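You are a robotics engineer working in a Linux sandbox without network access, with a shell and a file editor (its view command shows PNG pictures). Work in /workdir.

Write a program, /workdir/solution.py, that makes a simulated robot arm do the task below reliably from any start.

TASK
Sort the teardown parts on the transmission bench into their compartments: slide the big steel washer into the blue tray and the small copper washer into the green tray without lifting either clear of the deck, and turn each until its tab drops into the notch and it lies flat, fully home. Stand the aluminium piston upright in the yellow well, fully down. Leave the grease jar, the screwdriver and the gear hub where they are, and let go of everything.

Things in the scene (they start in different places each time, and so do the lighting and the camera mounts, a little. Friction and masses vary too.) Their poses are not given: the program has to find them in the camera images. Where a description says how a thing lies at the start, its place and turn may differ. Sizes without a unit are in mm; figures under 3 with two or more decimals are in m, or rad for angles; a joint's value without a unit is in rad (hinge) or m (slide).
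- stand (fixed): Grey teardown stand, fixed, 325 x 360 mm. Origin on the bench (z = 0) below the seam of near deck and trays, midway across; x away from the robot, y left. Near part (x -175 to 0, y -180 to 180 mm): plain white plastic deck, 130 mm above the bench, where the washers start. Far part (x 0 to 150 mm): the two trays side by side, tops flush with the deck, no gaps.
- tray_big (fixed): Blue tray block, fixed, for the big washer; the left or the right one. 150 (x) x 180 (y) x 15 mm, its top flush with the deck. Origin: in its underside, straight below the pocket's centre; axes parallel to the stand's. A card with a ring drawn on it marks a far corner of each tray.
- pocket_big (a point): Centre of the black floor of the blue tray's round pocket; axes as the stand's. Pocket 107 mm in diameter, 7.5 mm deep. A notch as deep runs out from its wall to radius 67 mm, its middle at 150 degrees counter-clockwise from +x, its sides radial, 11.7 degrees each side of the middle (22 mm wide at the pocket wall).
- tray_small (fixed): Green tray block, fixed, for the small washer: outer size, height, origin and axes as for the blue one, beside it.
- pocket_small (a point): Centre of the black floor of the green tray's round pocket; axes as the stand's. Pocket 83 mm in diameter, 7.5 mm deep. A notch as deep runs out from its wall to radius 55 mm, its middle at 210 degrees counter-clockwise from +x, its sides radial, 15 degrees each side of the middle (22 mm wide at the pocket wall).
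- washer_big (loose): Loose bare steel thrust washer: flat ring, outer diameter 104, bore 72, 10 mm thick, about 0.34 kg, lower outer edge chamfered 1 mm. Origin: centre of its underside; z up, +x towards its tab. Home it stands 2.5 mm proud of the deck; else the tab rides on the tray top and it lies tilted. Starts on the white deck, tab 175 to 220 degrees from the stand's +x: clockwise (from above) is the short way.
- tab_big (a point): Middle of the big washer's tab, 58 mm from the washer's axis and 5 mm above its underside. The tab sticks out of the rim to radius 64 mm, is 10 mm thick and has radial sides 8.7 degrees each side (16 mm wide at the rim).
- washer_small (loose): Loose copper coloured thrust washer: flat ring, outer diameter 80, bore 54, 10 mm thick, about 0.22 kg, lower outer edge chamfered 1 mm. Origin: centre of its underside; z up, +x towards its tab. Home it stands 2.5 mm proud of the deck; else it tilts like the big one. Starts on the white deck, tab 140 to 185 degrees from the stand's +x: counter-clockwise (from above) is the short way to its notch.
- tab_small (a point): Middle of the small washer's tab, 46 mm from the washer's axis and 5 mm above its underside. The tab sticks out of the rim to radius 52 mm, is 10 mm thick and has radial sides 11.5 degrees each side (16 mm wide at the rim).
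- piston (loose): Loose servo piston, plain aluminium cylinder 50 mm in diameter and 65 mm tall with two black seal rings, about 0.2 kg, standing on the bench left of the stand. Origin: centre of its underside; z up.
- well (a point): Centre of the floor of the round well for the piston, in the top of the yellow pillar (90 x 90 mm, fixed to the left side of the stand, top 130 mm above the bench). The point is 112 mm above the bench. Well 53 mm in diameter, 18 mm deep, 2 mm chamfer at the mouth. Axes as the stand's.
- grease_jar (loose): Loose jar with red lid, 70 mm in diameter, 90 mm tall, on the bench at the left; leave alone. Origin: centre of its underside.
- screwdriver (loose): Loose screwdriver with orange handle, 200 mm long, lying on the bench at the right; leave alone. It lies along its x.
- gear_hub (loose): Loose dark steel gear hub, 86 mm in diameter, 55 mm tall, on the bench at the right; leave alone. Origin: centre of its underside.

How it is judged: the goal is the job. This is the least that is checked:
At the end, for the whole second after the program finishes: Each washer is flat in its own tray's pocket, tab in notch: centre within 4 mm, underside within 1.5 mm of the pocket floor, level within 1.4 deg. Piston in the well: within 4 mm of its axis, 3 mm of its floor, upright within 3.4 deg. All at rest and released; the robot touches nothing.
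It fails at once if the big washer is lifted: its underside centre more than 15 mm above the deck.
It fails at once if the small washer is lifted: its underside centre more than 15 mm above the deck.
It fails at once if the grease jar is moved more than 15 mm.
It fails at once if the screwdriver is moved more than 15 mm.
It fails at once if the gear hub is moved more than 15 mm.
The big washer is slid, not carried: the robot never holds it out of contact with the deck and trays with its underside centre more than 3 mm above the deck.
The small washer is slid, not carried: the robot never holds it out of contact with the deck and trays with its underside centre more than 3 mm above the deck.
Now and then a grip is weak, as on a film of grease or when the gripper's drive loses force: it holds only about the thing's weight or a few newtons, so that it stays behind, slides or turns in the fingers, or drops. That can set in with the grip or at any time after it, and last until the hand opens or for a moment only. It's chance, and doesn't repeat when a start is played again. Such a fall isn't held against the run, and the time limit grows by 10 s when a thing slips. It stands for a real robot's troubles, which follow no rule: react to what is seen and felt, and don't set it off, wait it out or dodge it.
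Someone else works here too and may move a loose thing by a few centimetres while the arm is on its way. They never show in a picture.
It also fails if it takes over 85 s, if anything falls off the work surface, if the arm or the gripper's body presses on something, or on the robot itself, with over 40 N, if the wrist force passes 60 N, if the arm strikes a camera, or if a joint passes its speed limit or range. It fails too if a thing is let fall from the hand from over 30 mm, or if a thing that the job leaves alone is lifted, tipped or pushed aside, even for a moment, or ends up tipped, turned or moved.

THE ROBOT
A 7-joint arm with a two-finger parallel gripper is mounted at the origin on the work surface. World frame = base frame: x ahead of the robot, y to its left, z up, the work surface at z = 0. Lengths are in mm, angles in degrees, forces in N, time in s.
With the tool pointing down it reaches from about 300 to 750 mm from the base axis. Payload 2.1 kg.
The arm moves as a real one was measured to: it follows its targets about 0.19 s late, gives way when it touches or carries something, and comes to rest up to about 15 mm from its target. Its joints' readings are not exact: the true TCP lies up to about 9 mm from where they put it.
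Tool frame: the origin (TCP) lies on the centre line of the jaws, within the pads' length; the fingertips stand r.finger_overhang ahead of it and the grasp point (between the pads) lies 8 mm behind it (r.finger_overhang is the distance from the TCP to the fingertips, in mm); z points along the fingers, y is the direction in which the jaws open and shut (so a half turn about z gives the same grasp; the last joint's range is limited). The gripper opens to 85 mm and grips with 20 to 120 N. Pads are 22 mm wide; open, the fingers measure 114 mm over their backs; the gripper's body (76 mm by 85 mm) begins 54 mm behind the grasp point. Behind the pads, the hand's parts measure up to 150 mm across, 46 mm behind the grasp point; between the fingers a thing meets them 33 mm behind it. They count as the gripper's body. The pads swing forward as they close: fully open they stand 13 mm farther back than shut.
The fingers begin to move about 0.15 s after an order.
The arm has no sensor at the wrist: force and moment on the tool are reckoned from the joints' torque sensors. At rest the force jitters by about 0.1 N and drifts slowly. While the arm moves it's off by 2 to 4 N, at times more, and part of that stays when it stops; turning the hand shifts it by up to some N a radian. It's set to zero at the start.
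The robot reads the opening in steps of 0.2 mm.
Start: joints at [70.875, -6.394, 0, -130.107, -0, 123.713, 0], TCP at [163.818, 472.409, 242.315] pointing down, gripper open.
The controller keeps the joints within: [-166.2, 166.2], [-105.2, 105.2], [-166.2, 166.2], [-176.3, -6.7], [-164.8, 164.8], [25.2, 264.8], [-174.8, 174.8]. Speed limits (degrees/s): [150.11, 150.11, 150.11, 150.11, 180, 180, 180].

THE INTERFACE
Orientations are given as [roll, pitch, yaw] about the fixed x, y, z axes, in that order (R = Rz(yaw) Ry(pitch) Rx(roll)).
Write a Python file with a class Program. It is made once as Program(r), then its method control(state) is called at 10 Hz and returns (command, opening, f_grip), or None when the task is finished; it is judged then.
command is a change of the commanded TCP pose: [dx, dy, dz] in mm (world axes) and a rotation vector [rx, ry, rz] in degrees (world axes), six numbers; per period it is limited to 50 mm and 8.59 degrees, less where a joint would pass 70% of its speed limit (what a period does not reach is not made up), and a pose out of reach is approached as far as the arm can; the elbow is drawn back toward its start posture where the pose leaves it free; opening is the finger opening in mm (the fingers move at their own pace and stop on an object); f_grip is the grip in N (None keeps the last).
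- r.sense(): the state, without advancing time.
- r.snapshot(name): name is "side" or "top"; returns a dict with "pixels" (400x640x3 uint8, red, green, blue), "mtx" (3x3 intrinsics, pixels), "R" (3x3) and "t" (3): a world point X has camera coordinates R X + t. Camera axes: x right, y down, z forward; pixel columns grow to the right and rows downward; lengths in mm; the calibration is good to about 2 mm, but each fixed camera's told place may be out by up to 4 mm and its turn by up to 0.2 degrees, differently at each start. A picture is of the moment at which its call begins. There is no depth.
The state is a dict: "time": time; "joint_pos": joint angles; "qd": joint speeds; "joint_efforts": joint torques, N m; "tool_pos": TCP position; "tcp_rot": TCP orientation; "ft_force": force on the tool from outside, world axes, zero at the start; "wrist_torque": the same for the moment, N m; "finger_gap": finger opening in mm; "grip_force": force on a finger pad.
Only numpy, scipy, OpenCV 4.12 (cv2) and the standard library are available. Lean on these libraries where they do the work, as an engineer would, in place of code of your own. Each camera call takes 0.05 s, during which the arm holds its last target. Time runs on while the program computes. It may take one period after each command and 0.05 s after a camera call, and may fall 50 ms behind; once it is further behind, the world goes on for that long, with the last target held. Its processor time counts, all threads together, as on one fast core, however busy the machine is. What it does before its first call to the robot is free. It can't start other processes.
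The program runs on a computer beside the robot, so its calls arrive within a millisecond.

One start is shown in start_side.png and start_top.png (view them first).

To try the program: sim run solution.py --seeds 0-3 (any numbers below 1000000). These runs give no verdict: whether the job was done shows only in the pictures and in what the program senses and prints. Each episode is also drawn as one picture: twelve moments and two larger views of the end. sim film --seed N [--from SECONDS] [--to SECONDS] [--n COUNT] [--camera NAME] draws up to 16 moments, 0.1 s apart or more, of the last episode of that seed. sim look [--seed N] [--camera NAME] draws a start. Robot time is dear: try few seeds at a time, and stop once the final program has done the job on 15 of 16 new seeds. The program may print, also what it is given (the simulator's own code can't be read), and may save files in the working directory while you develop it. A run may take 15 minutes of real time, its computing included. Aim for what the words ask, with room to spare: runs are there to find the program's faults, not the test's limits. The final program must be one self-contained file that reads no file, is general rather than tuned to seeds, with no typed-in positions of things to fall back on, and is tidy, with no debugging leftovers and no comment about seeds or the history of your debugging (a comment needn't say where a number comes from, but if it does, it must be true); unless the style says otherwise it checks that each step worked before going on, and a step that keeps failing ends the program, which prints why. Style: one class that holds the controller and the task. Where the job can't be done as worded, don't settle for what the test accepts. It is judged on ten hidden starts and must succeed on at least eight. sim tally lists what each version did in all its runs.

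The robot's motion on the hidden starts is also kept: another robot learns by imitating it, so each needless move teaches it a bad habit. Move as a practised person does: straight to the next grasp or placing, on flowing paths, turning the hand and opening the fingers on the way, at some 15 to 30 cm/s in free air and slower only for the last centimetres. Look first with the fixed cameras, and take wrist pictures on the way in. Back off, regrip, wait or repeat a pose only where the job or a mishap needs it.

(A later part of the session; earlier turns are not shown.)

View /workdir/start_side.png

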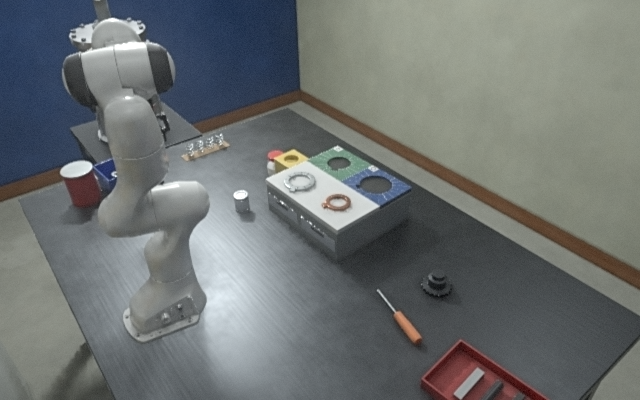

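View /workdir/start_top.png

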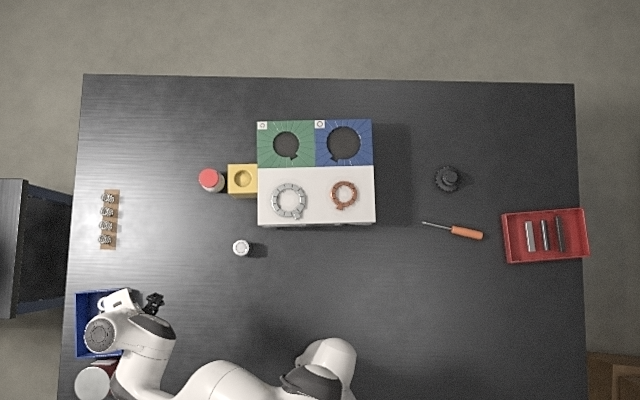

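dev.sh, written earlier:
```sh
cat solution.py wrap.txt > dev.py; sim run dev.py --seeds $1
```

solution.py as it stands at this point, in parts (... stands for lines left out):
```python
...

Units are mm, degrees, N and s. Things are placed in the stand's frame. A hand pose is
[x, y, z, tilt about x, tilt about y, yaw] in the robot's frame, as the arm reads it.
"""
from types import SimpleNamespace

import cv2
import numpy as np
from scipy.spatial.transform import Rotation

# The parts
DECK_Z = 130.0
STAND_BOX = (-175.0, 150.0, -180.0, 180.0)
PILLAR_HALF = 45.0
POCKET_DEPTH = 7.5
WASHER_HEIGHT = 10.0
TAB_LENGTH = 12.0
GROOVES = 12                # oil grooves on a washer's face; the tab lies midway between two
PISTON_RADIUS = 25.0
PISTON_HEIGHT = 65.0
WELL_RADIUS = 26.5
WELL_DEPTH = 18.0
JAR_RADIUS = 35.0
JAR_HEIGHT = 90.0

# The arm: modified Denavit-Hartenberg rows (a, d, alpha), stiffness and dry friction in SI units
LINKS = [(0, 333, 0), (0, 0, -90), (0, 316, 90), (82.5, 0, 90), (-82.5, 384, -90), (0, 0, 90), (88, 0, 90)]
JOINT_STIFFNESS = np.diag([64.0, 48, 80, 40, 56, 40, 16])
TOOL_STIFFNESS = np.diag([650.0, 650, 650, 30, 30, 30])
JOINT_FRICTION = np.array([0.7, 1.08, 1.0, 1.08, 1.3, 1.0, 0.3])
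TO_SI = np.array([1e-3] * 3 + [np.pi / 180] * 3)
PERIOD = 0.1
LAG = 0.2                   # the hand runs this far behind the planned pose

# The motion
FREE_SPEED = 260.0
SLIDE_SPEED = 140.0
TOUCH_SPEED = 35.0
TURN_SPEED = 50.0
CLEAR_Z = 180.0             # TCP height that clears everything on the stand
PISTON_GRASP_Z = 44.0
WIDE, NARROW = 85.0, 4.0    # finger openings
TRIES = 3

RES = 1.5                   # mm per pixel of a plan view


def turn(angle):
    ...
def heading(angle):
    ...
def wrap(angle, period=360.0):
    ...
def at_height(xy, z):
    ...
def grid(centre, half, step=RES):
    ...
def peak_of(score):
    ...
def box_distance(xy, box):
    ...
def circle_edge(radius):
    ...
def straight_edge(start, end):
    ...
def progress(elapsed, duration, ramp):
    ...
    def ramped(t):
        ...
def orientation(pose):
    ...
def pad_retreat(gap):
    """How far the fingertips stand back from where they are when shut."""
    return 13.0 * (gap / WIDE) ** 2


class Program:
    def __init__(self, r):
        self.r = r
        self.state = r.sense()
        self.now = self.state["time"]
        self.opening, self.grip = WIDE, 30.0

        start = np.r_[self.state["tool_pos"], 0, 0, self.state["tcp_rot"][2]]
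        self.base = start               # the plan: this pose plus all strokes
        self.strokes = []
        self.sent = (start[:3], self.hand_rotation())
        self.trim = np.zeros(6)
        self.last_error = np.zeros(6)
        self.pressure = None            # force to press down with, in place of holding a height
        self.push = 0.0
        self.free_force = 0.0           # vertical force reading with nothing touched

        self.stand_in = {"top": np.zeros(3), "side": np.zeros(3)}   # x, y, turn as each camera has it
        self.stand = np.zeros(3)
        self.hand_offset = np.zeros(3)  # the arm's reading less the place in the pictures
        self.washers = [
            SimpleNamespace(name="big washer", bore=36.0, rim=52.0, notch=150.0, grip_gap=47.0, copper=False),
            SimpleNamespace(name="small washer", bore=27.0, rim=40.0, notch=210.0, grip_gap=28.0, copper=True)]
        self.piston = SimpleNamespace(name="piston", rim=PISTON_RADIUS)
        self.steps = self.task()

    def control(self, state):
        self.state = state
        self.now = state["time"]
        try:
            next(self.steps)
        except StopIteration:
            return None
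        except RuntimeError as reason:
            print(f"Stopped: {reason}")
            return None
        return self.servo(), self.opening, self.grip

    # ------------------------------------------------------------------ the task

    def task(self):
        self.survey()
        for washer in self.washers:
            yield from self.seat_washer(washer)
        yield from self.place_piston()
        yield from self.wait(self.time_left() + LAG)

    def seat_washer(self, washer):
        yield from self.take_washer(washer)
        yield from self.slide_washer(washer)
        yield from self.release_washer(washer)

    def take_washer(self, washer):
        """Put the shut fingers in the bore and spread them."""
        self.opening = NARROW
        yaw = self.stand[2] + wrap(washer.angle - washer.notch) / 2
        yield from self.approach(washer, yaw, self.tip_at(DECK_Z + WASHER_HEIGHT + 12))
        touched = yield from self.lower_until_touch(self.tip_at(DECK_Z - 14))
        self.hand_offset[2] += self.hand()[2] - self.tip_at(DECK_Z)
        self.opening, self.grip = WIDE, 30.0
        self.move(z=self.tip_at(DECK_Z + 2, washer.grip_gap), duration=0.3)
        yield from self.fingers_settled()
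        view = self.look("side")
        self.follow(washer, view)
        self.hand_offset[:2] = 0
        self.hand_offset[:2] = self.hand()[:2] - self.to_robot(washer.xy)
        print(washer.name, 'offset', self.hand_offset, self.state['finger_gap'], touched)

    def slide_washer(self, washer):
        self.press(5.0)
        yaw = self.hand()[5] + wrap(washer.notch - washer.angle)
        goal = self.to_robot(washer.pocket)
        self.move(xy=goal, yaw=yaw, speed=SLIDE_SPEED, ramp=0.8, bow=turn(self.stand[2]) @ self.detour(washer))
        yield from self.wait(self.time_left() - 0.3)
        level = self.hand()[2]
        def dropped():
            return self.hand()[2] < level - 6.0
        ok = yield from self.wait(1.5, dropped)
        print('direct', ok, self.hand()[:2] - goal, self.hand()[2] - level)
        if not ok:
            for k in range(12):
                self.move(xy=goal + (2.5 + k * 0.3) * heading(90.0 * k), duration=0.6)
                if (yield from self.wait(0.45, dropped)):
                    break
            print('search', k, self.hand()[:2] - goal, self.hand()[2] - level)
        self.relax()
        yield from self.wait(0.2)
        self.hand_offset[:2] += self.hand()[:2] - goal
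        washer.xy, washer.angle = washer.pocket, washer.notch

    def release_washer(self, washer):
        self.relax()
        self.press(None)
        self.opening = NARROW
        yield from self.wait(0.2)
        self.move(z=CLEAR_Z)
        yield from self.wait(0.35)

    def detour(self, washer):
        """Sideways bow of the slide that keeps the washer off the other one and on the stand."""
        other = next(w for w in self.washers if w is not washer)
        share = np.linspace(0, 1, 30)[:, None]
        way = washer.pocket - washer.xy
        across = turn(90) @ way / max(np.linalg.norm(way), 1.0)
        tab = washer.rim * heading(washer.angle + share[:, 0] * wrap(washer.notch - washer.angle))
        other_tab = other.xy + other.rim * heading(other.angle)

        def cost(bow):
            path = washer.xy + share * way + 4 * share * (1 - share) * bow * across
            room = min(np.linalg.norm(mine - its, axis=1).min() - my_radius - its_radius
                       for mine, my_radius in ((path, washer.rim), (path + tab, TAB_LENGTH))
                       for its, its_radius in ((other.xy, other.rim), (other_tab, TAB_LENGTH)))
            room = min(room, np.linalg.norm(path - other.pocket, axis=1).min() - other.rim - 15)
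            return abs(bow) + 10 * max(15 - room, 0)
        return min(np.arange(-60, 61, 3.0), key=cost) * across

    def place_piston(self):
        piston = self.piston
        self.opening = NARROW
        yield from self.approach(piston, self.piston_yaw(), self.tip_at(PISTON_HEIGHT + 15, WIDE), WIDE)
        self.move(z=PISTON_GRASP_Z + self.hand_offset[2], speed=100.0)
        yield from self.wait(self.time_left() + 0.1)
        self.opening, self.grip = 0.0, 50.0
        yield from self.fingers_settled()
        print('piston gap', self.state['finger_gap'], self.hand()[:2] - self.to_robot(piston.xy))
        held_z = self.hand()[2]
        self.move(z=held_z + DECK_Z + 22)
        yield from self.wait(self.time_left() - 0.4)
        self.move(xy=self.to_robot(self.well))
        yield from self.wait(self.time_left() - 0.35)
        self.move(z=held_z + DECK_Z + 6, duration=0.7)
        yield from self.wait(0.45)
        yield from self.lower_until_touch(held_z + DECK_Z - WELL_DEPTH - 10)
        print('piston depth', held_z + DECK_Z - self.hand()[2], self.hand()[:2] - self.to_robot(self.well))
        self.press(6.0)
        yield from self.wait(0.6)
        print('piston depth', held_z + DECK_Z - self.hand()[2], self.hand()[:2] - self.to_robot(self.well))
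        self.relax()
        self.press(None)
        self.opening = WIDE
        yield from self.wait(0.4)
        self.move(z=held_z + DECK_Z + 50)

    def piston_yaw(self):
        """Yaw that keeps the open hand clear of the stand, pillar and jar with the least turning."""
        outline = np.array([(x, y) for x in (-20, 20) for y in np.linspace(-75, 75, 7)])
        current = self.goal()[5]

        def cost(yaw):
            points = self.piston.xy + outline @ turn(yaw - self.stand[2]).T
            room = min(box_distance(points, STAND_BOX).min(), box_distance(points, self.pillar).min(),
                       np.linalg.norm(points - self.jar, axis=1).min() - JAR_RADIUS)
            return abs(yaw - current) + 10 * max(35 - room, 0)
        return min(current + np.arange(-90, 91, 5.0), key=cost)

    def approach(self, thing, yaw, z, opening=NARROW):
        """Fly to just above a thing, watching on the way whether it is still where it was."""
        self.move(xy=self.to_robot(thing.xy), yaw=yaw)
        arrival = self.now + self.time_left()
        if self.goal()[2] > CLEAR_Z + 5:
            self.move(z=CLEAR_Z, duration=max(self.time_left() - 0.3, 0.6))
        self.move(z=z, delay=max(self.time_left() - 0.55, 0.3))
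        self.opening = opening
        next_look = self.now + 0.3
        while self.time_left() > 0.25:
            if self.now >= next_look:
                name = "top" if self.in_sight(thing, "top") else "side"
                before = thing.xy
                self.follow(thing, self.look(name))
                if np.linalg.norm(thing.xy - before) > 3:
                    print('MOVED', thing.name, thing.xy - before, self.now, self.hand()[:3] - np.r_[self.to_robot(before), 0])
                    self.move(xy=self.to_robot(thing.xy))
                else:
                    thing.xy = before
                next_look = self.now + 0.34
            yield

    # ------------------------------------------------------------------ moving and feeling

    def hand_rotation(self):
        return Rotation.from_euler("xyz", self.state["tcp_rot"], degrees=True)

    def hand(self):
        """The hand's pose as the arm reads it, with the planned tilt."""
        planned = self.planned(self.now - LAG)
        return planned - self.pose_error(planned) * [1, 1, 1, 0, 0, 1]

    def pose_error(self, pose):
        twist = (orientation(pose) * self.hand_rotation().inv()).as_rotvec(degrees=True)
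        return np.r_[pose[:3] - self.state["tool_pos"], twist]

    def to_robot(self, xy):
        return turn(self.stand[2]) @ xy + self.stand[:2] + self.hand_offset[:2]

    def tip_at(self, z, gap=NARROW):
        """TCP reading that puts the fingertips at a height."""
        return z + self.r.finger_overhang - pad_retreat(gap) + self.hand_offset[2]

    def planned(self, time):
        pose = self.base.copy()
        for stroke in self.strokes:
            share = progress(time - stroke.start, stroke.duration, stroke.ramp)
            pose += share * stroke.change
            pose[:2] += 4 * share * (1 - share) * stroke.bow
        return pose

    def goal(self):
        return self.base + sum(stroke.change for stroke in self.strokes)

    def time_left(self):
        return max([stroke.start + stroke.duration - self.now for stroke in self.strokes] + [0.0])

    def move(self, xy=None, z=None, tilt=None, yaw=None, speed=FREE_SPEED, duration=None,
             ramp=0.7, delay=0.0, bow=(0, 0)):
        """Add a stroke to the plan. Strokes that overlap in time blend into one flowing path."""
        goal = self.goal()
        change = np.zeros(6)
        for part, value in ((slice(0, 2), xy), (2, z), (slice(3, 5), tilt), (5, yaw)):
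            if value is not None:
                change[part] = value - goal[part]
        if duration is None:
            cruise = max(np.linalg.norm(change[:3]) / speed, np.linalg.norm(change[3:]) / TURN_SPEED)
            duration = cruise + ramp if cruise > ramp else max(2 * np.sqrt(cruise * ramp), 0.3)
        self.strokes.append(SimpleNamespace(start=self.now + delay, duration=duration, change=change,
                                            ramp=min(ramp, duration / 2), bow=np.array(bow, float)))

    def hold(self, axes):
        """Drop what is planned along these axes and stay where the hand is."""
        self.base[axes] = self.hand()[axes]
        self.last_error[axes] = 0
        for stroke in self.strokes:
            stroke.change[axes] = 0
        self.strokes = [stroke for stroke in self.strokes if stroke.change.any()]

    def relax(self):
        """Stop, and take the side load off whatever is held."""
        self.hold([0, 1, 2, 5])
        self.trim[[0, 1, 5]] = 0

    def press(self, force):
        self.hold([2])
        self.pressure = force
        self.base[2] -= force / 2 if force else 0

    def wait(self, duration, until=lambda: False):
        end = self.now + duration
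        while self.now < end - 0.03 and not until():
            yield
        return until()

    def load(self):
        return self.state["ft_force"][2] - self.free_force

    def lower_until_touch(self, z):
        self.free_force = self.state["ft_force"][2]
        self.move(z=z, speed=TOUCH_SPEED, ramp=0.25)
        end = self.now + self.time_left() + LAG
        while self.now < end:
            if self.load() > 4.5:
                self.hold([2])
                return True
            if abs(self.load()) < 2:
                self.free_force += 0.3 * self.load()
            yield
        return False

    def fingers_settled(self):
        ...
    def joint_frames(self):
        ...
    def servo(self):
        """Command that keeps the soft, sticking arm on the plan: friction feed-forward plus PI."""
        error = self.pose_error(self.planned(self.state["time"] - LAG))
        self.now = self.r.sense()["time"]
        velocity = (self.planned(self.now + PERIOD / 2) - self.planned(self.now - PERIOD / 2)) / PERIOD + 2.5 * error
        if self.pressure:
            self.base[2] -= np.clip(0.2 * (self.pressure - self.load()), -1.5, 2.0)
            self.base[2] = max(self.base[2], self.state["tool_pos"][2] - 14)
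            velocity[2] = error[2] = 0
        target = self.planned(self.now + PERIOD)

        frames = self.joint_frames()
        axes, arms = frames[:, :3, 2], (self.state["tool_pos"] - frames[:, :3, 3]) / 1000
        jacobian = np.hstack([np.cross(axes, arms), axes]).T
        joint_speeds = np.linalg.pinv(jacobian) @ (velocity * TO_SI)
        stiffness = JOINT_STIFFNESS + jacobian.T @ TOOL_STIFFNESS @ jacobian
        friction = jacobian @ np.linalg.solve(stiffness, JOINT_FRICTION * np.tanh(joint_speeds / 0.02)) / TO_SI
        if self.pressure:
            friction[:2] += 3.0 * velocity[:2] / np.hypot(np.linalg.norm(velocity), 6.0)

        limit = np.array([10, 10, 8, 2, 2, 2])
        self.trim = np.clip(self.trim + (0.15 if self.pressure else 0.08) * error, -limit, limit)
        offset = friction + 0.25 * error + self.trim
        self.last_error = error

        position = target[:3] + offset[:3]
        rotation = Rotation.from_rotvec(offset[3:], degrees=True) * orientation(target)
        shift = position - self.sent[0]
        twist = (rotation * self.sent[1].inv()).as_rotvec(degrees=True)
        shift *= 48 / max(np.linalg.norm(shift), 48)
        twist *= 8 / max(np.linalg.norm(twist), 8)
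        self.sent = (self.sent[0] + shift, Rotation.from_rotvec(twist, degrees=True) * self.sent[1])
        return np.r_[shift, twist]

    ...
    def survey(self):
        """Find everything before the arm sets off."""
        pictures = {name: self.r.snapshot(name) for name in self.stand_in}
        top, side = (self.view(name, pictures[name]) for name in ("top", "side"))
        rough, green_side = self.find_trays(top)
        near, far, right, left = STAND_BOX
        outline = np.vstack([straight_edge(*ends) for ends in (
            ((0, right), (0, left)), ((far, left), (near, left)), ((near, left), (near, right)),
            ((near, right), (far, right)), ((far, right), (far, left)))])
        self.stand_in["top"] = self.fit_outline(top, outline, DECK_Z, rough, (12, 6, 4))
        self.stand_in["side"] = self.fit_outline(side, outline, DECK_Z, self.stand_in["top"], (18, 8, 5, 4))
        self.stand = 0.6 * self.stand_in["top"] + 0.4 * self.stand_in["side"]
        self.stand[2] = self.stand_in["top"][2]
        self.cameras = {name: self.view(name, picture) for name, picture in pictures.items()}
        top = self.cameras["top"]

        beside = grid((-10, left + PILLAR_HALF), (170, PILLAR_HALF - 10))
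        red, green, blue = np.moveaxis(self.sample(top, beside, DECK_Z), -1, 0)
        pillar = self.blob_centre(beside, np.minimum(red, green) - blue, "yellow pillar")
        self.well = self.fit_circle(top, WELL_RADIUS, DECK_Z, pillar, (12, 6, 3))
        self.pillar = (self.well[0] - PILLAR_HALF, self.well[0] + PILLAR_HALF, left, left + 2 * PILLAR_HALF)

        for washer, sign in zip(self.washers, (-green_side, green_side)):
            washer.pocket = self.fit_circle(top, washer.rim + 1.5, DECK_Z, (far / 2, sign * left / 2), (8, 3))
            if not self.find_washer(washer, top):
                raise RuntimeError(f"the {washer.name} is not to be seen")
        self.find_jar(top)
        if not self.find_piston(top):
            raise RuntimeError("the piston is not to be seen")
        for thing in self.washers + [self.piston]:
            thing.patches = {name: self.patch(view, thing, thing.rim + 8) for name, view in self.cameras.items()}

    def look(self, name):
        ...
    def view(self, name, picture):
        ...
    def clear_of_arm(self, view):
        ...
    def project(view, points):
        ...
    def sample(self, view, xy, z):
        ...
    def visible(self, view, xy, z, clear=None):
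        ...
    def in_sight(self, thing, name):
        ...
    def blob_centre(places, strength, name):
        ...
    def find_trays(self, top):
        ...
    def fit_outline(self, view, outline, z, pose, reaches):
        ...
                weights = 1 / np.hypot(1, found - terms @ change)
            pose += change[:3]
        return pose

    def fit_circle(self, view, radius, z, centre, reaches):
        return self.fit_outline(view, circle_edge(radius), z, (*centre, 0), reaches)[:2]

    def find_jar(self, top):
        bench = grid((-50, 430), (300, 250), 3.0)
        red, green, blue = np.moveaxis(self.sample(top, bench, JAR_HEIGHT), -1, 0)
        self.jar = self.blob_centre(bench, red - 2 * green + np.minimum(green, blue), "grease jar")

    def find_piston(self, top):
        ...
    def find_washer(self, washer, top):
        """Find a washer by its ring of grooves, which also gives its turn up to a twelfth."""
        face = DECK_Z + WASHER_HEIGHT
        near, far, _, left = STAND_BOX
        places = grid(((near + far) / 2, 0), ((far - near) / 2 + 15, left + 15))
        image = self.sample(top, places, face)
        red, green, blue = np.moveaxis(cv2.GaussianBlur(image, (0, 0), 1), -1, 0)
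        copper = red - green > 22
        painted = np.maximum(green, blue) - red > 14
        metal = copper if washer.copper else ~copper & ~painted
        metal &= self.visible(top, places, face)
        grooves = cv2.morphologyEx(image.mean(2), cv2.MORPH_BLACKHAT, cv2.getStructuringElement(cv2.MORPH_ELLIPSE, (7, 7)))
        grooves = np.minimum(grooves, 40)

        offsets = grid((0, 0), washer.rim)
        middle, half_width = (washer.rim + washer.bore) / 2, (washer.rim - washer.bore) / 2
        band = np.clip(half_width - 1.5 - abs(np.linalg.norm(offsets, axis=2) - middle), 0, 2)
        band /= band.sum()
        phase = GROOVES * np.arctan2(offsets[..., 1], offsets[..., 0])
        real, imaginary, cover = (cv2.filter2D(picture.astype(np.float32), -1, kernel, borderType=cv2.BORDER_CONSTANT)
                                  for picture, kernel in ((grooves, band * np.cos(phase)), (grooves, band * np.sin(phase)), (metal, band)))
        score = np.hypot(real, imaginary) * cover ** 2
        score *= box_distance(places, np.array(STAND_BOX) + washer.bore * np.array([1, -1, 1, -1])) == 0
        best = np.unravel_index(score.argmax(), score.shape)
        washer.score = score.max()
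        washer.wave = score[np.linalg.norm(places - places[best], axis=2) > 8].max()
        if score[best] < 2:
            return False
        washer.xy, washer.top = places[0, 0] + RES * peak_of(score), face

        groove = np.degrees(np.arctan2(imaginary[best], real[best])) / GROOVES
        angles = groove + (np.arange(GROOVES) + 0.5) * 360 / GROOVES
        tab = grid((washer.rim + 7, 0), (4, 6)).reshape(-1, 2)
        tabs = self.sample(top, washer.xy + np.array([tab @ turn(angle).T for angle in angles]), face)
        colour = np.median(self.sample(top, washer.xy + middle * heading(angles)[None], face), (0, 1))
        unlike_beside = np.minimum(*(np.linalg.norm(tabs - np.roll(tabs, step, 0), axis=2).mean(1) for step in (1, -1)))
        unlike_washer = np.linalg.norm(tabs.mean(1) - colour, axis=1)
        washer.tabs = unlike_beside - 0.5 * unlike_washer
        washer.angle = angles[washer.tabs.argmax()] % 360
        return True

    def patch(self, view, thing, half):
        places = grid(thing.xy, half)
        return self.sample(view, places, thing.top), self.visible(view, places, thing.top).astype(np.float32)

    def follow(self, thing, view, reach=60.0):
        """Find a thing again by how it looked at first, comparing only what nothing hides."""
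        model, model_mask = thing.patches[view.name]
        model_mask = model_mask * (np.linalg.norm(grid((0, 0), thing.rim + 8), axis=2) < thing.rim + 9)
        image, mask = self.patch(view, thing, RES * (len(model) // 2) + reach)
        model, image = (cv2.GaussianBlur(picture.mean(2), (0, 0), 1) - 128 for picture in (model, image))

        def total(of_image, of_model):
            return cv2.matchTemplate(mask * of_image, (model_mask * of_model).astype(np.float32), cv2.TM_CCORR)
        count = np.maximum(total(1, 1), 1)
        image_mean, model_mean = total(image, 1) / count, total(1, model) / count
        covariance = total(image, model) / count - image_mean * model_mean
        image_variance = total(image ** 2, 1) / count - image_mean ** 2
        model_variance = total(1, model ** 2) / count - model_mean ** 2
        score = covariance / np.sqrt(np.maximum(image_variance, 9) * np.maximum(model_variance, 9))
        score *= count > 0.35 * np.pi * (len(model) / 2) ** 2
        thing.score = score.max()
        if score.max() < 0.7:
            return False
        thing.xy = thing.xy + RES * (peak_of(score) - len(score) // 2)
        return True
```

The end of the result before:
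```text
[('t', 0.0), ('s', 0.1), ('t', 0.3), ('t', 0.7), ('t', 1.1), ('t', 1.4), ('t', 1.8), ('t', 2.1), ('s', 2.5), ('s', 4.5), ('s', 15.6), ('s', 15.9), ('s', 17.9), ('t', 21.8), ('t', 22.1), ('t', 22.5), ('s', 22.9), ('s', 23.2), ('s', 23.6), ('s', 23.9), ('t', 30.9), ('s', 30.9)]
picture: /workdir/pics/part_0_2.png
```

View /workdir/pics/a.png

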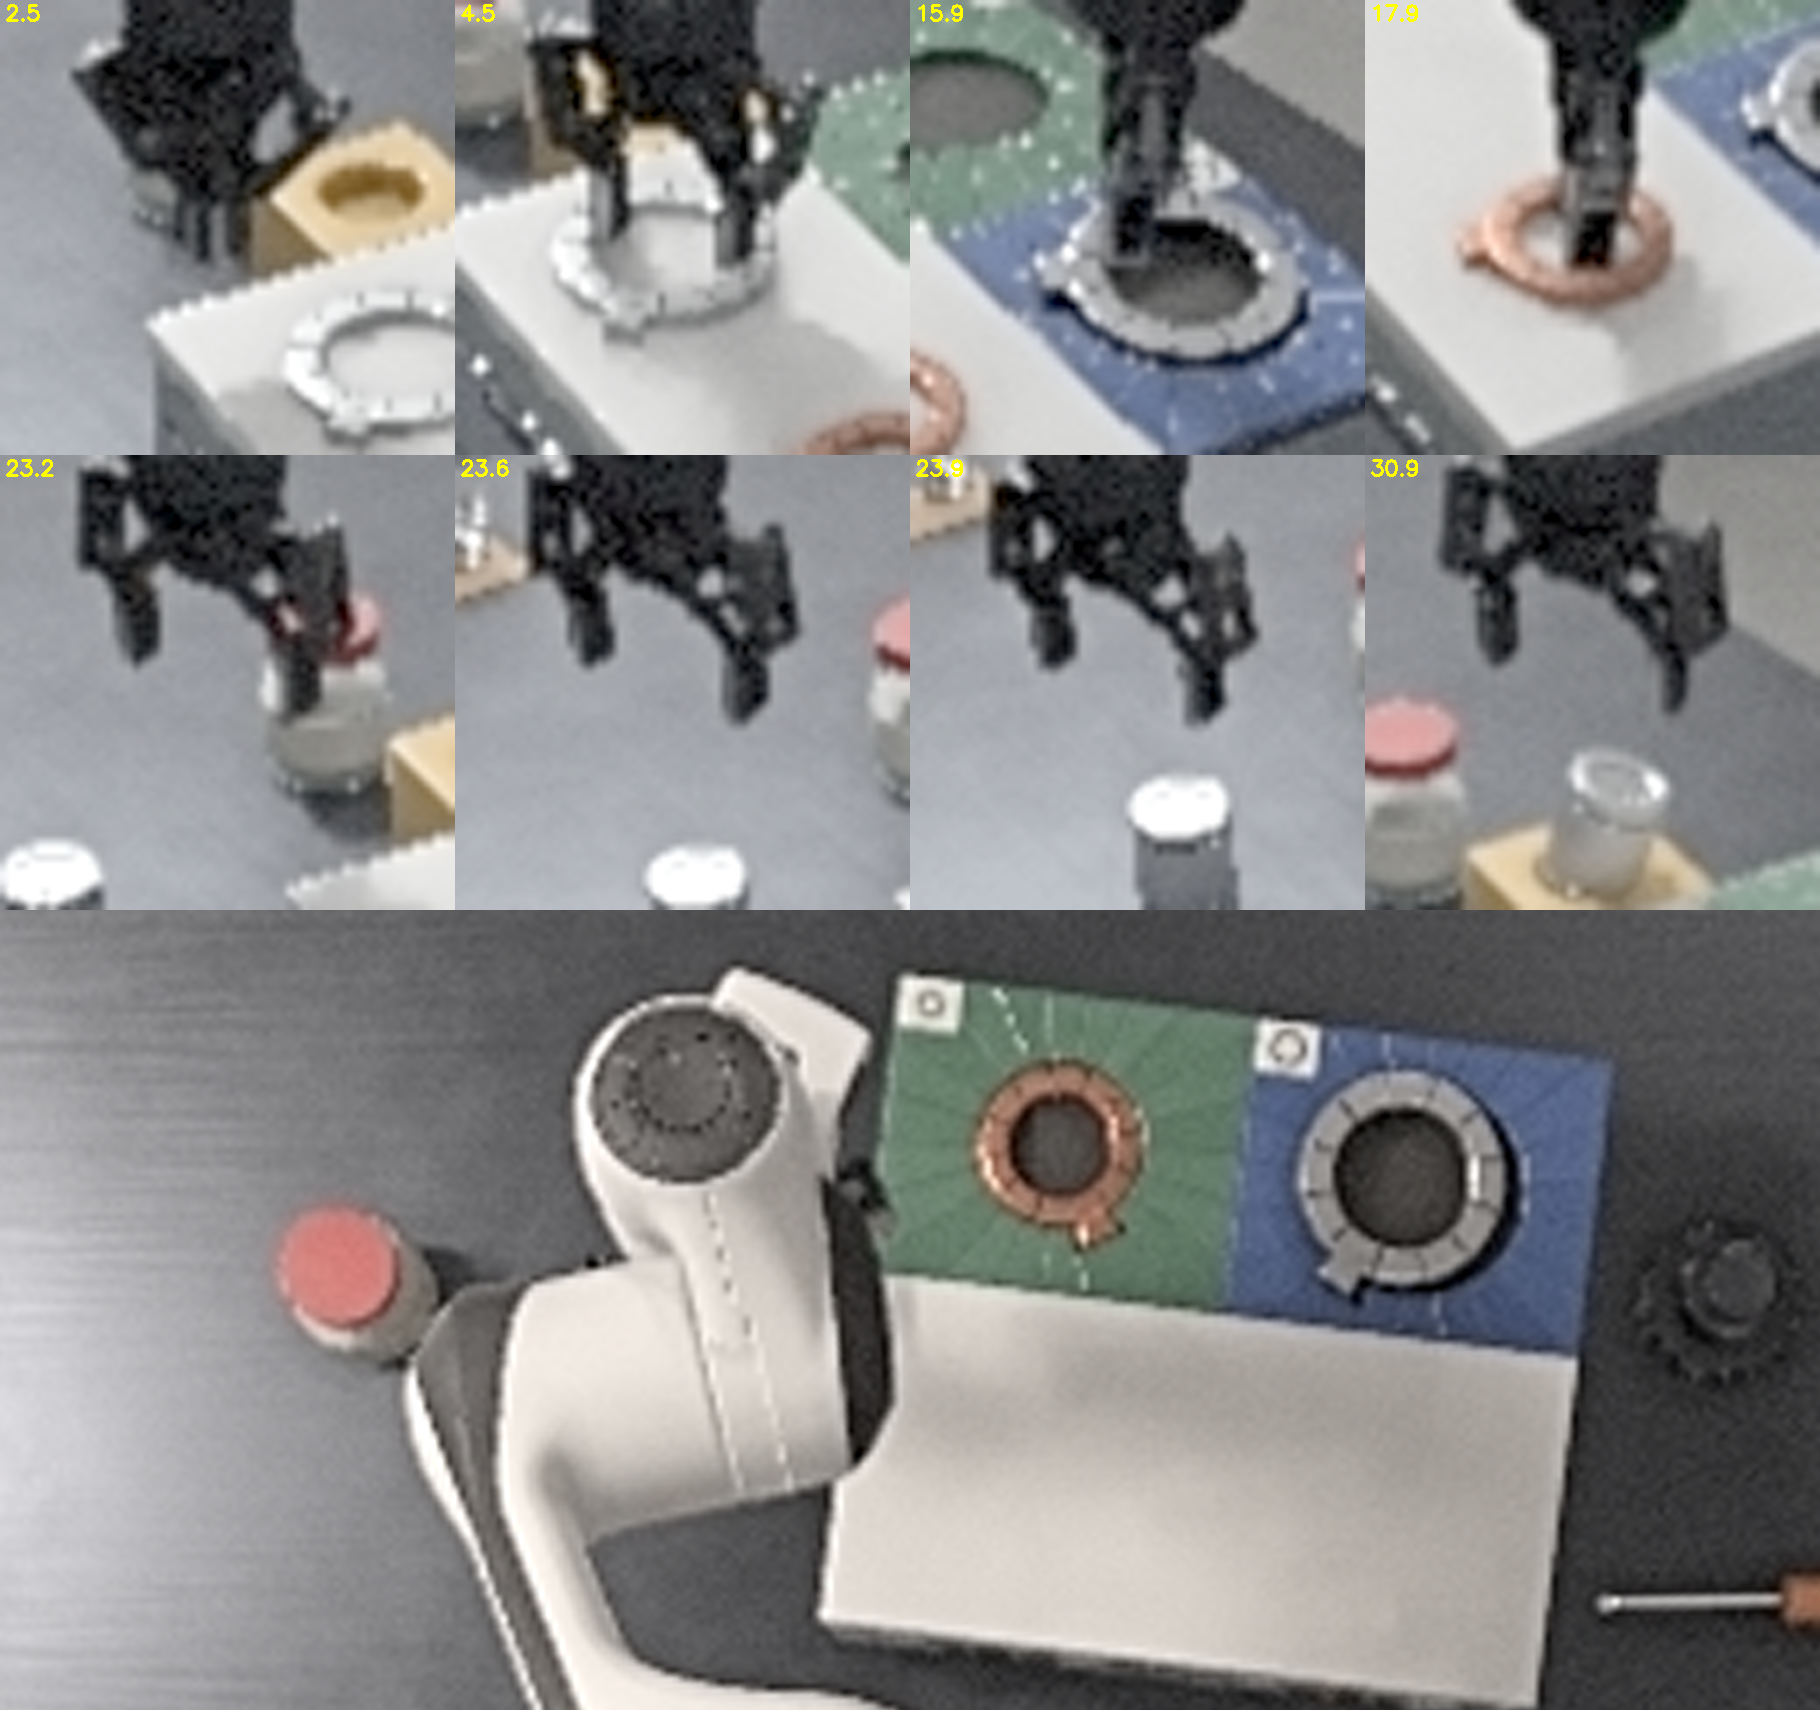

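```bash
cd /workdir; python3 - <<'E'
s=open('solution.py').read()
a=s.index("    def task(self):");b=s.index("    def detour(")
s=s[:a]+'''    def task(self):
        self.survey()
        for washer in self.washers:
            yield from self.seat_washer(washer)
        yield from self.place_piston()
        for washer in self.washers:
            yield from self.confirm_washer(washer)
        yield from self.wait(self.time_left() + LAG)
        print("Done: both washers and the piston are home.")

    def seat_washer(self, washer):
        for _ in range(TRIES):
            fault = (yield from self.take_washer(washer)) or (yield from self.slide_washer(washer))
            yield from self.let_go(NARROW)
            if not fault:
                return
            print(f"The {washer.name} {fault}.")
            yield from self.find_again(washer)
            if washer.home:
                return
        raise RuntimeError(f"the {washer.name} {fault}, after {TRIES} tries")

    def confirm_washer(self, washer):
        """A washer that was felt to drop must also be seen at home."""
        if not washer.home:
            yield from self.find_again(washer)
        for _ in range(TRIES):
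            if washer.home:
                return
            print(f"The {washer.name} is not home.")
            yield from self.seat_washer(washer)
            if not washer.home:
                yield from self.find_again(washer)
        if not washer.home:
            raise RuntimeError(f"the {washer.name} does not stay home")

    def take_washer(self, washer):
        """Put the shut fingers in the bore and spread them. Returns what went wrong, if anything."""
        self.opening = NARROW
        on_deck = washer.xy[0] < -washer.rim
        yield from self.approach(washer, lambda: self.facing_yaw(washer.xy), self.tip_at(washer.top + 14))
        if on_deck:
            self.sight_fingers(self.side_view)
            self.move(xy=self.to_robot(washer.xy))
        floor = washer.top - WASHER_HEIGHT
        touched = yield from self.lower_until_touch(self.tip_at(floor - (14 if on_deck else 0)), TOUCH_SPEED)
        if touched and self.hand()[2] > self.tip_at(floor + (7.5 if self.calibrated else 14)):
            return "was met from above"
        if on_deck:
            if not touched:
                return "has no deck under it"
            self.hand_offset[2] += self.hand()[2] - self.tip_at(DECK_Z)
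        self.move(z=self.tip_at(floor + WASHER_HEIGHT / 2, washer.grip_gap), duration=0.25)
        if on_deck:
            self.sight_fingers(self.look("side"))
        yield
        self.opening, self.grip = WIDE, 30.0
        yield from self.fingers_settled()
        if not -15 < self.state["finger_gap"] - washer.grip_gap < 5:
            return "is not on the fingers"

        jaw = heading(self.hand()[5] + 90)
        if on_deck and self.follow(washer, self.look("side"), 25.0):
            sight = heading(self.facing_yaw(washer.xy) + 90)
            self.hand_offset[:2] += sight * ((self.hand()[:2] - self.to_robot(washer.xy)) @ jaw) / (sight @ jaw)
            self.calibrated = True
        washer.in_hand = (self.to_robot(washer.xy) - self.hand()[:2]) @ heading(self.hand()[5])
        print(washer.name, 'offset', self.hand_offset.round(1), 'gap', self.state['finger_gap'], 'e %.1f score %.2f' % (washer.in_hand, washer.score))  # DEV
        return None

    def slide_washer(self, washer):
        """Slide and turn the washer, lightly pressed down, until it is felt to drop."""
        self.press(5.0)
        yaw = self.hand()[5] + wrap(washer.notch - washer.angle)
        goal = self.to_robot(washer.pocket) - washer.in_hand * heading(yaw)
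        self.move(xy=goal, yaw=yaw, speed=SLIDE_SPEED, ramp=0.8, bow=turn(self.stand[2]) @ self.detour(washer))
        from_afar = np.linalg.norm(washer.pocket - washer.xy) > 30
        level = self.tip_at(DECK_Z + WASHER_HEIGHT / 2, washer.grip_gap)
        if from_afar:
            yield from self.wait(self.time_left() - 0.4)
            level = self.hand()[2]
        washer.xy = washer.pocket

        def sunk(depth):
            return lambda: self.hand()[2] < level - depth
        started, dropped = sunk(2.0), sunk(POCKET_DEPTH - 1.2)
        if not (yield from self.wait(self.time_left() + LAG + 0.4, started)):
            print('spiral', (self.hand()[:2] - goal).round(1))  # DEV
            yield from self.feel_around(goal, started)
        if started() and not (yield from self.wait(0.8, dropped)):
            print('twist', (self.hand()[:2] - goal).round(1), self.hand()[2] - level)  # DEV
            self.relax()
            for twist in (6, -6, 14, -14):
                self.move(yaw=yaw + twist, speed=SLIDE_SPEED, duration=0.6 + abs(twist) / 15)
                if (yield from self.wait(self.time_left(), dropped)):
                    break
        self.relax()
        yield from self.wait(0.2)
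        print('seat', (self.hand()[:2] - goal).round(1), 'drop %.1f yaw %.1f t %.1f' % (self.hand()[2] - level, self.hand()[5] - yaw, self.now))  # DEV
        if not dropped():
            return "did not drop into its pocket"
        self.hand_offset[:2] += (self.hand()[:2] - goal) / 2
        washer.angle = washer.notch
        return None

'''+s[b:]
a=s.index("    def place_piston(self):");b=s.index("    # ------------------------------------------------------------------ moving")
s=s[:a]+'''    def place_piston(self):
        piston = self.piston
        for _ in range(TRIES + 1):
            fault = (yield from self.take_piston()) or (yield from self.insert_piston())
            yield from self.let_go(WIDE)
            if not fault:
                self.clear_z = PISTON_CLEAR_Z
                yield from self.wait(self.time_left())
                if self.piston_seen_home(self.look("side")):
                    return
                fault = "is not seen in its well"
            print(f"The piston {fault}.")
            yield from self.find_again(piston)
            if piston.home:
                return
        raise RuntimeError(f"the piston {fault}, after {TRIES + 1} tries")

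    def take_piston(self):
        piston = self.piston
        self.opening = WIDE
        yield from self.approach(piston, self.piston_yaw, self.tip_at(piston.top + 15, WIDE))
        grasp_z = piston.top - PISTON_GRASP_DEPTH + self.hand_offset[2]
        if (yield from self.lower_until_touch(grasp_z, 70.0 if piston.seen else 45.0, settle=0.0)):
            return "was met from above"
        # Closing no further than just under its width cannot flick the piston away if it is off to one side.
        self.opening, self.grip = 2 * PISTON_RADIUS - 4, 60.0
        top = self.look("top")
        for washer in self.washers:
            if not washer.home and self.in_sight(washer, "top"):
                self.find_washer(washer, top)
                print(washer.name, 'seen', (washer.xy - washer.pocket).round(1), '%.1f' % (washer.angle - washer.notch), washer.home, '%.1f' % washer.score)  # DEV
        yield from self.fingers_settled()
        print('piston gap', self.state['finger_gap'], self.state['grip_force'], (self.hand()[:2] - self.to_robot(piston.xy)).round(1), piston.seen, piston.score)  # DEV
        if self.state["finger_gap"] < self.opening + 0.8:
            return "is not between the fingers"
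        self.opening = 0.0
        piston.hang = self.hand()[2] - (piston.top - PISTON_HEIGHT)
        return None

    def insert_piston(self):
        piston = self.piston

        def lost():
            return self.state["finger_gap"] < 2 * PISTON_RADIUS - 8
        rim_z = DECK_Z + piston.hang
        self.move(z=rim_z + 20, ramp=0.5)
        self.move(xy=self.to_robot(self.well), yaw=self.facing_yaw(self.well), delay=max(self.time_left() - 0.4, 0))
        self.move(z=rim_z + 10, duration=0.6, delay=self.time_left() - 0.5)
        if (yield from self.wait(self.time_left(), lost)):
            return "slipped from the fingers"

        # The jaws centre the piston along the line of sight, so most of a miss seen there is height.
        seen = self.sight_held_piston(self.look("side"), self.hand()[2] - piston.hang)
        if seen is None:
            return "is not seen over the well"
        across, along = heading(self.hand()[5]), heading(self.hand()[5] + 90)
        miss = self.to_robot(seen) - self.hand()[:2]
        print('held', 'across %.1f along %.1f' % (miss @ across, miss @ along), piston.score)  # DEV
        goal = self.to_robot(self.well) - across * (miss @ across)
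        self.move(xy=goal, duration=0.4)
        yield from self.wait(min(np.linalg.norm(self.hand()[:2] - goal) / 15, 0.4))

        def below(depth):
            return lambda: self.hand()[2] < rim_z - depth
        yield from self.lower_until_touch(rim_z - WELL_DEPTH - 6, TOUCH_SPEED)
        self.press(4.0)
        entered, bottomed = below(5.0), below(WELL_DEPTH - 2.5)
        if not (yield from self.wait(0.3, entered)):
            print('spiral', (self.hand()[:2] - goal).round(1), rim_z - self.hand()[2])  # DEV
            yield from self.feel_around(goal, entered)
        self.relax()
        if entered() and not bottomed():
            self.press(8.0)
            yield from self.wait(2.0, bottomed)
        print('piston depth %.1f' % (rim_z - self.hand()[2]), (self.hand()[:2] - goal).round(1), self.now)  # DEV
        piston.xy = self.well
        if lost():
            return "slipped from the fingers"
        return None if entered() else "did not enter its well"

    def piston_yaw(self):
        """Yaw that keeps the open hand clear of the stand, pillar and jar with the least turning."""
        outline = np.array([(x, y) for x in (-20, 20) for y in np.linspace(-75, 75, 7)])
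        preferred = self.facing_yaw(self.well)
        if self.piston.top > DECK_Z:
            return preferred

        def cost(yaw):
            points = self.piston.xy + outline @ turn(yaw - self.stand[2]).T
            room = min(box_distance(points, STAND_BOX).min(), box_distance(points, self.pillar).min(),
                       np.linalg.norm(points - self.jar, axis=1).min() - JAR_RADIUS)
            return abs(yaw - preferred) + 10 * max(30 - room, 0)
        return min(preferred + np.arange(-70, 111, 5.0), key=cost)

    def facing_yaw(self, xy):
        """Yaw at which the jaws work along the side camera's line of sight."""
        sight = xy - self.cameras["side"].eye[:2]
        return np.degrees(np.arctan2(sight[1], sight[0])) + self.stand[2] - 90

    def approach(self, thing, yaw, z):
        """Fly to just above a thing, watching on the way whether it is still where it was."""
        self.move(xy=self.to_robot(thing.xy), yaw=yaw())
        if self.goal()[2] > self.clear_z + 5:
            self.move(z=self.clear_z, duration=max(self.time_left() - 0.3, 0.6))
        self.move(z=z, delay=max(self.time_left() - 0.55, 0.3))
        while True:
            yield from self.wait(self.time_left() - 0.1 if self.time_left() < 0.8 else 0.5)
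            before = thing.xy
            if self.in_sight(thing, "top"):
                thing.seen = self.find(thing, self.look("top"))
            else:
                self.side_view = self.look("side")
                thing.seen = self.follow(thing, self.side_view, 60.0)
            if np.linalg.norm(thing.xy - before) > 4:
                print('MOVED', thing.name, (thing.xy - before).round(1), self.now, thing.score)  # DEV
                self.move(xy=self.to_robot(thing.xy), yaw=yaw(), ramp=0.5)
            else:
                thing.xy = before
            if self.time_left() < 0.2:
                return

    def let_go(self, opening):
        """Release, and start to rise as soon as the fingers are off."""
        self.relax()
        self.press(None)
        self.opening = opening
        yield from self.wait(0.2)
        self.move(z=max(self.clear_z, self.hand()[2] + 45), ramp=0.5)
        yield from self.wait(self.time_left() - 0.35)

    def find_again(self, thing):
        """Swing the arm out of the top camera's way and find a thing afresh."""
        self.move(z=max(self.goal()[2], PISTON_CLEAR_Z))
        x, y = self.to_robot(thing.xy)
        bearing = min(np.degrees(np.arctan2(y, x)) + 26, 70.0)
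        self.move(xy=500 * heading(bearing), yaw=max(self.goal()[5], bearing - 120), delay=max(self.time_left() - 0.3, 0))
        yield from self.wait(self.time_left() + LAG)
        if not self.find(thing, self.look("top")):
            raise RuntimeError(f"the {thing.name} is not to be seen" + (" upright" if thing is self.piston else ""))
        self.memorise(thing, self.look("side"))

'''+s[b:]
s=s.replace('''    def lower_until_touch(self, z):
        self.free_force = self.state["ft_force"][2]
        self.move(z=z, speed=TOUCH_SPEED, ramp=0.25)
        end = self.now + self.time_left() + LAG
''','''    def feel_around(self, centre, found):
        """Widening circles about a place, until what is held starts to sink."""
        for step in range(14):
            self.move(xy=centre + (3.5 + 0.45 * step) * heading(90.0 * step), duration=0.6)
            if (yield from self.wait(0.3, found)):
                return
        yield from self.wait(0.5, found)

    def lower_until_touch(self, z, speed, settle=LAG):
        self.free_force = self.state["ft_force"][2]
        self.move(z=z, speed=speed, ramp=0.3)
        end = self.now + self.time_left() + settle
''')
s=s.replace('''        self.hold([0, 1, 2, 5])
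''','''        self.hold([0, 1, 5] if self.pressure else [0, 1, 2, 5])
''')
s=s.replace("friction[:2] += 3.0 *","friction[:2] += 3.5 *")
s=s.replace('grip_gap=47.0, copper=False)','grip_gap=58.0, copper=False, home=False)').replace('grip_gap=28.0, copper=True)','grip_gap=39.0, copper=True, home=False)')
s=s.replace('rim=PISTON_RADIUS)','rim=PISTON_RADIUS, home=False)')
s=s.replace("        self.push = 0.0\n","").replace("        self.washers = [\n","        self.calibrated = False\n        self.clear_z = CLEAR_Z\n        self.washers = [\n")
s=s.replace("PISTON_GRASP_Z = 44.0","PISTON_CLEAR_Z = 215.0      # and the piston in its well too\nPISTON_GRASP_DEPTH = 21.0   # TCP below the piston's top")
s=s.replace('''            thing.patches = {name: self.patch(view, thing, thing.rim + 8) for name, view in self.cameras.items()}
''','''            self.memorise(thing, self.cameras["side"])
''')
s=s.replace('''        washer.xy, washer.top = places[0, 0] + RES * peak_of(score), face
''','''        washer.xy, washer.top = places[0, 0] + RES * peak_of(score), face
''').replace('''        washer.angle = angles[washer.tabs.argmax()] % 360
''','''        washer.angle = angles[washer.tabs.argmax()] % 360

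        if np.linalg.norm(washer.xy - washer.pocket) < 12:
            washer.top = face - POCKET_DEPTH / 2
            washer.xy = washer.xy + (washer.xy - top.eye[:2]) * (face - washer.top) / (top.eye[2] - face)
        washer.home = np.linalg.norm(washer.xy - washer.pocket) < 3.5 and abs(wrap(washer.angle - washer.notch)) < 5
''')
s=s.replace('''    def find_jar(''','''    def find(self, thing, top):
        if thing is not self.piston:
            return self.find_washer(thing, top)
        return self.find_piston(top)

    def find_jar(''')
s=s.replace('''    def follow(self, thing, view, reach=60.0):''','''    def memorise(self, thing, side):
        thing.looks = self.patch(side, thing, thing.rim + 8)

    def follow(self, thing, view, reach):''').replace("thing.patches[view.name]","thing.looks")
s+='''
    def hand_on_stand(self):
        return (self.hand()[:2] - self.hand_offset[:2] - self.stand[:2]) @ turn(self.stand[2])

    def sight_fingers(self, side):
        """Correct the hand's offset across the line of sight from the shut, black fingertips."""
        xy = self.hand_on_stand()
        across = heading(self.facing_yaw(xy) - self.stand[2])
        steps = np.arange(-45, 45.1, 0.5)
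        tip = self.hand()[2] - self.tip_at(0)
        rows = [self.sample(side, (xy + steps[:, None] * across)[None], tip + height)[0] for height in range(10, 27, 2)]
        brightness = np.log(np.maximum(np.mean(rows, 2), 0) + 20).mean(0)
        slope = np.gradient(gaussian_filter1d(brightness, 3))
        width = 4 * PAD_HALF_WIDTH
        score = slope[width:] - slope[:-width]
        shift = steps[width // 2 + score.argmax()]
        print('fingers %.1f %.3f' % (shift, score.max()), self.now)  # DEV
        if score.max() > 0.05:
            self.hand_offset[:2] -= shift * turn(self.stand[2]) @ across

    def piston_foot(self, side, near, z, reach):
        """Where the piston's grey foot, at a given height, stands out against the yellow pillar."""
        places = grid(near, reach + 45, 1.0)
        red, green, blue = np.moveaxis(self.sample(side, places, z), -1, 0)
        yellow = (np.minimum(red, green) - blue) / (red + green + blue + 30)
        yellow = np.clip(yellow / np.percentile(yellow, 90), 0, 1).astype(np.float32)
        offsets = grid((0, 0), 45, 1.0)
        away = heading(self.facing_yaw(near) - self.stand[2] + 90)
        behind = np.maximum(offsets @ away, 0)
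        outside = np.linalg.norm(offsets - behind[..., None] * away, axis=2) - PISTON_RADIUS
        kernel = outside * np.exp(-(outside / 4) ** 2) * (behind < 14)
        score = cv2.matchTemplate(yellow, (2 * kernel / abs(kernel).sum()).astype(np.float32), cv2.TM_CCORR)
        self.piston.score = score.max()
        return near + peak_of(score) - reach if score.max() > 0.25 else None

    def sight_held_piston(self, side, z):
        return self.piston_foot(side, self.hand_on_stand(), z, 25)

    def piston_seen_home(self, side):
        foot = self.piston_foot(side, self.well, DECK_Z, 25)
        print('foot', foot is not None and (foot - self.well).round(1), self.piston.score)  # DEV
        return True
'''
s=s.replace("import numpy as np\n","import numpy as np\nfrom scipy.ndimage import gaussian_filter1d\n").replace("PERIOD = 0.1","PAD_HALF_WIDTH = 11\nPERIOD = 0.1")
open('solution.py','w').write(s)
E
bash dev.sh 0-2
```

```text
seed 0: ran (75.1 s)
  peaks (forces smoothed over 0.04 s; joint_speed as a share of its limit): {'wrist_N': 12.66, 'joint_speed': 0.37}
  printed:
    fingers -7.5 0.169 2.95
    fingers 2.5 0.135 4.1
    big washer offset [ 0.9 -7.1 -0.6] gap 56.925 e -0.2 score 0.91
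    twist [-1.3  0.6] -2.9726916529213554
    seat [-3.1 -1.3] drop -8.6 yaw -2.8 t 10.4
    fingers -3.5 0.170 12.75
    fingers 8.0 0.103 13.8
    small washer offset [-4.6 -5.4 -0.9] gap 37.467 e -5.1 score 0.94
    spiral [ 0.  -1.1]
    seat [1.5 6.5] drop -0.3 yaw 0.4 t 22.6
    The small washer did not drop into its pocket.
    small washer offset [-4.6 -5.4 -0.9] gap 24.011999999999997 e 1.1 score 0.96
    seat [1.2 8.2] drop -7.2 yaw -1.0 t 29.5
    big washer seen [-1.4  1.2] -0.9 True 4.1
    small washer seen [-1.3  7.6] 0.7 False 3.6
    piston gap 48.645 62.095205783843994 [ 1.3 -1.2] True 0.9959254
    held across -4.9 along 1.1 0.45306203
    piston depth 18.0 [-0.6  1.1] 38.35
    foot [5.4 6. ] 0.38369468
    The small washer is not home.
    small washer offset [-4.  -1.3 -0.9] gap 24.839999999999996 e 0.2 score 0.97
    seat [-0.4  7.6] drop -6.8 yaw 0.0 t 44.9
    The small washer is not home.
    small washer offset [-4.2  2.5 -0.9] gap 24.011999999999997 e -0.1 score 0.97
    twist [-1.   3.3] -2.697918927440327
    seat [-0.1  2.8] drop -2.8 yaw -13.5 t 57.6
    The small washer did not drop into its pocket.
    The small washer is not on the fingers.
    The small washer is not on the fingers.
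    Stopped: the small washer is not on the fingers, after 3 tries
    runs/5909_-1437.pkl
seed 1: ran (27.75 s)
  peaks (forces smoothed over 0.04 s; joint_speed as a share of its limit): {'wrist_N': 18.23, 'joint_speed': 0.4}
  printed:
    fingers -7.0 0.152 2.95
    fingers -4.5 0.096 4.1
    big washer offset [  6.7 -10.2  -0.6] gap 57.33899999999999 e 5.6 score 0.89
    seat [ 0.4 -3.1] drop -7.7 yaw 0.0 t 7.4
    fingers 2.0 0.158 9.4
    fingers 2.0 0.100 10.55
    small washer offset [ 4.4 -8.2 -0.7] gap 37.674 e -0.1 score 0.91
    twist [1.6 0.1] -2.3463134441711304
    seat [ 2.9 -0.1] drop -8.3 yaw 5.7 t 15.3
    big washer seen [-0.3  1.3] -0.4 True 4.3
    small washer seen [-1.1  0.1] 4.1 True 2.9
    piston gap 48.645 62.65341281890869 [ 1.2 -1.6] False -0.0
    held across -0.2 along 0.8 0.4276939
    spiral [-1.6  0.9] -0.08159263744735767
    piston depth 15.7 [2.1 0.8] 25.3
    foot [9.2 6.4] 0.35375878
    Done: both washers and the piston are home.
    runs/5548_602.pkl
seed 2: ran (51.9 s)
  peaks (forces smoothed over 0.04 s; joint_speed as a share of its limit): {'wrist_N': 18.54, 'joint_speed': 0.41}; upsets: ['piston was moved 19 mm at 37.5 s']
  printed:
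    fingers 1.0 0.168 2.8
    fingers -7.5 0.148 3.85
    big washer offset [ -0.7 -11.9  -0.6] gap 56.925 e 6.5 score 0.83
    spiral [-3.7  4.1]
    seat [-3.8  0.3] drop -1.6 yaw -0.4 t 12.8
    The big washer did not drop into its pocket.
    big washer offset [ -0.7 -11.9  -0.6] gap 47.403 e 0.0 score 0.96
    twist [0.8 1.3] -4.3449091903943895
    seat [-9.7 -4.1] drop -5.4 yaw -11.4 t 25.8
    The big washer did not drop into its pocket.
    fingers 7.0 0.203 30.35
    fingers -4.5 0.156 31.5
    small washer offset [ -4.3 -12.2  -0.8] gap 30.429 e 2.4 score 0.90
    seat [0.9 1.2] drop -8.3 yaw 0.2 t 35.3
    MOVED piston [18.1 -6.4] 37.95 0.96109533
    small washer seen [-1.1 -0.7] 0.0 True 3.7
    piston gap 48.645 62.16609477996826 [ 1.  -0.4] True 0.9498569
    held across 3.3 along 0.2 0.37829387
    spiral [-1.6  0.6] 0.4190529597554473
    piston depth 0.7 [2.  6.9] 48.05
    The piston did not enter its well.
    Stopped: the piston is not to be seen upright
    runs/5978_-771.pkl
seed 0 drawn, picture: /workdir/pics/film_16_0.png
seed 1 drawn, picture: /workdir/pics/film_16_1.png
seed 2 drawn, picture: /workdir/pics/film_16_2.png
3 run
```

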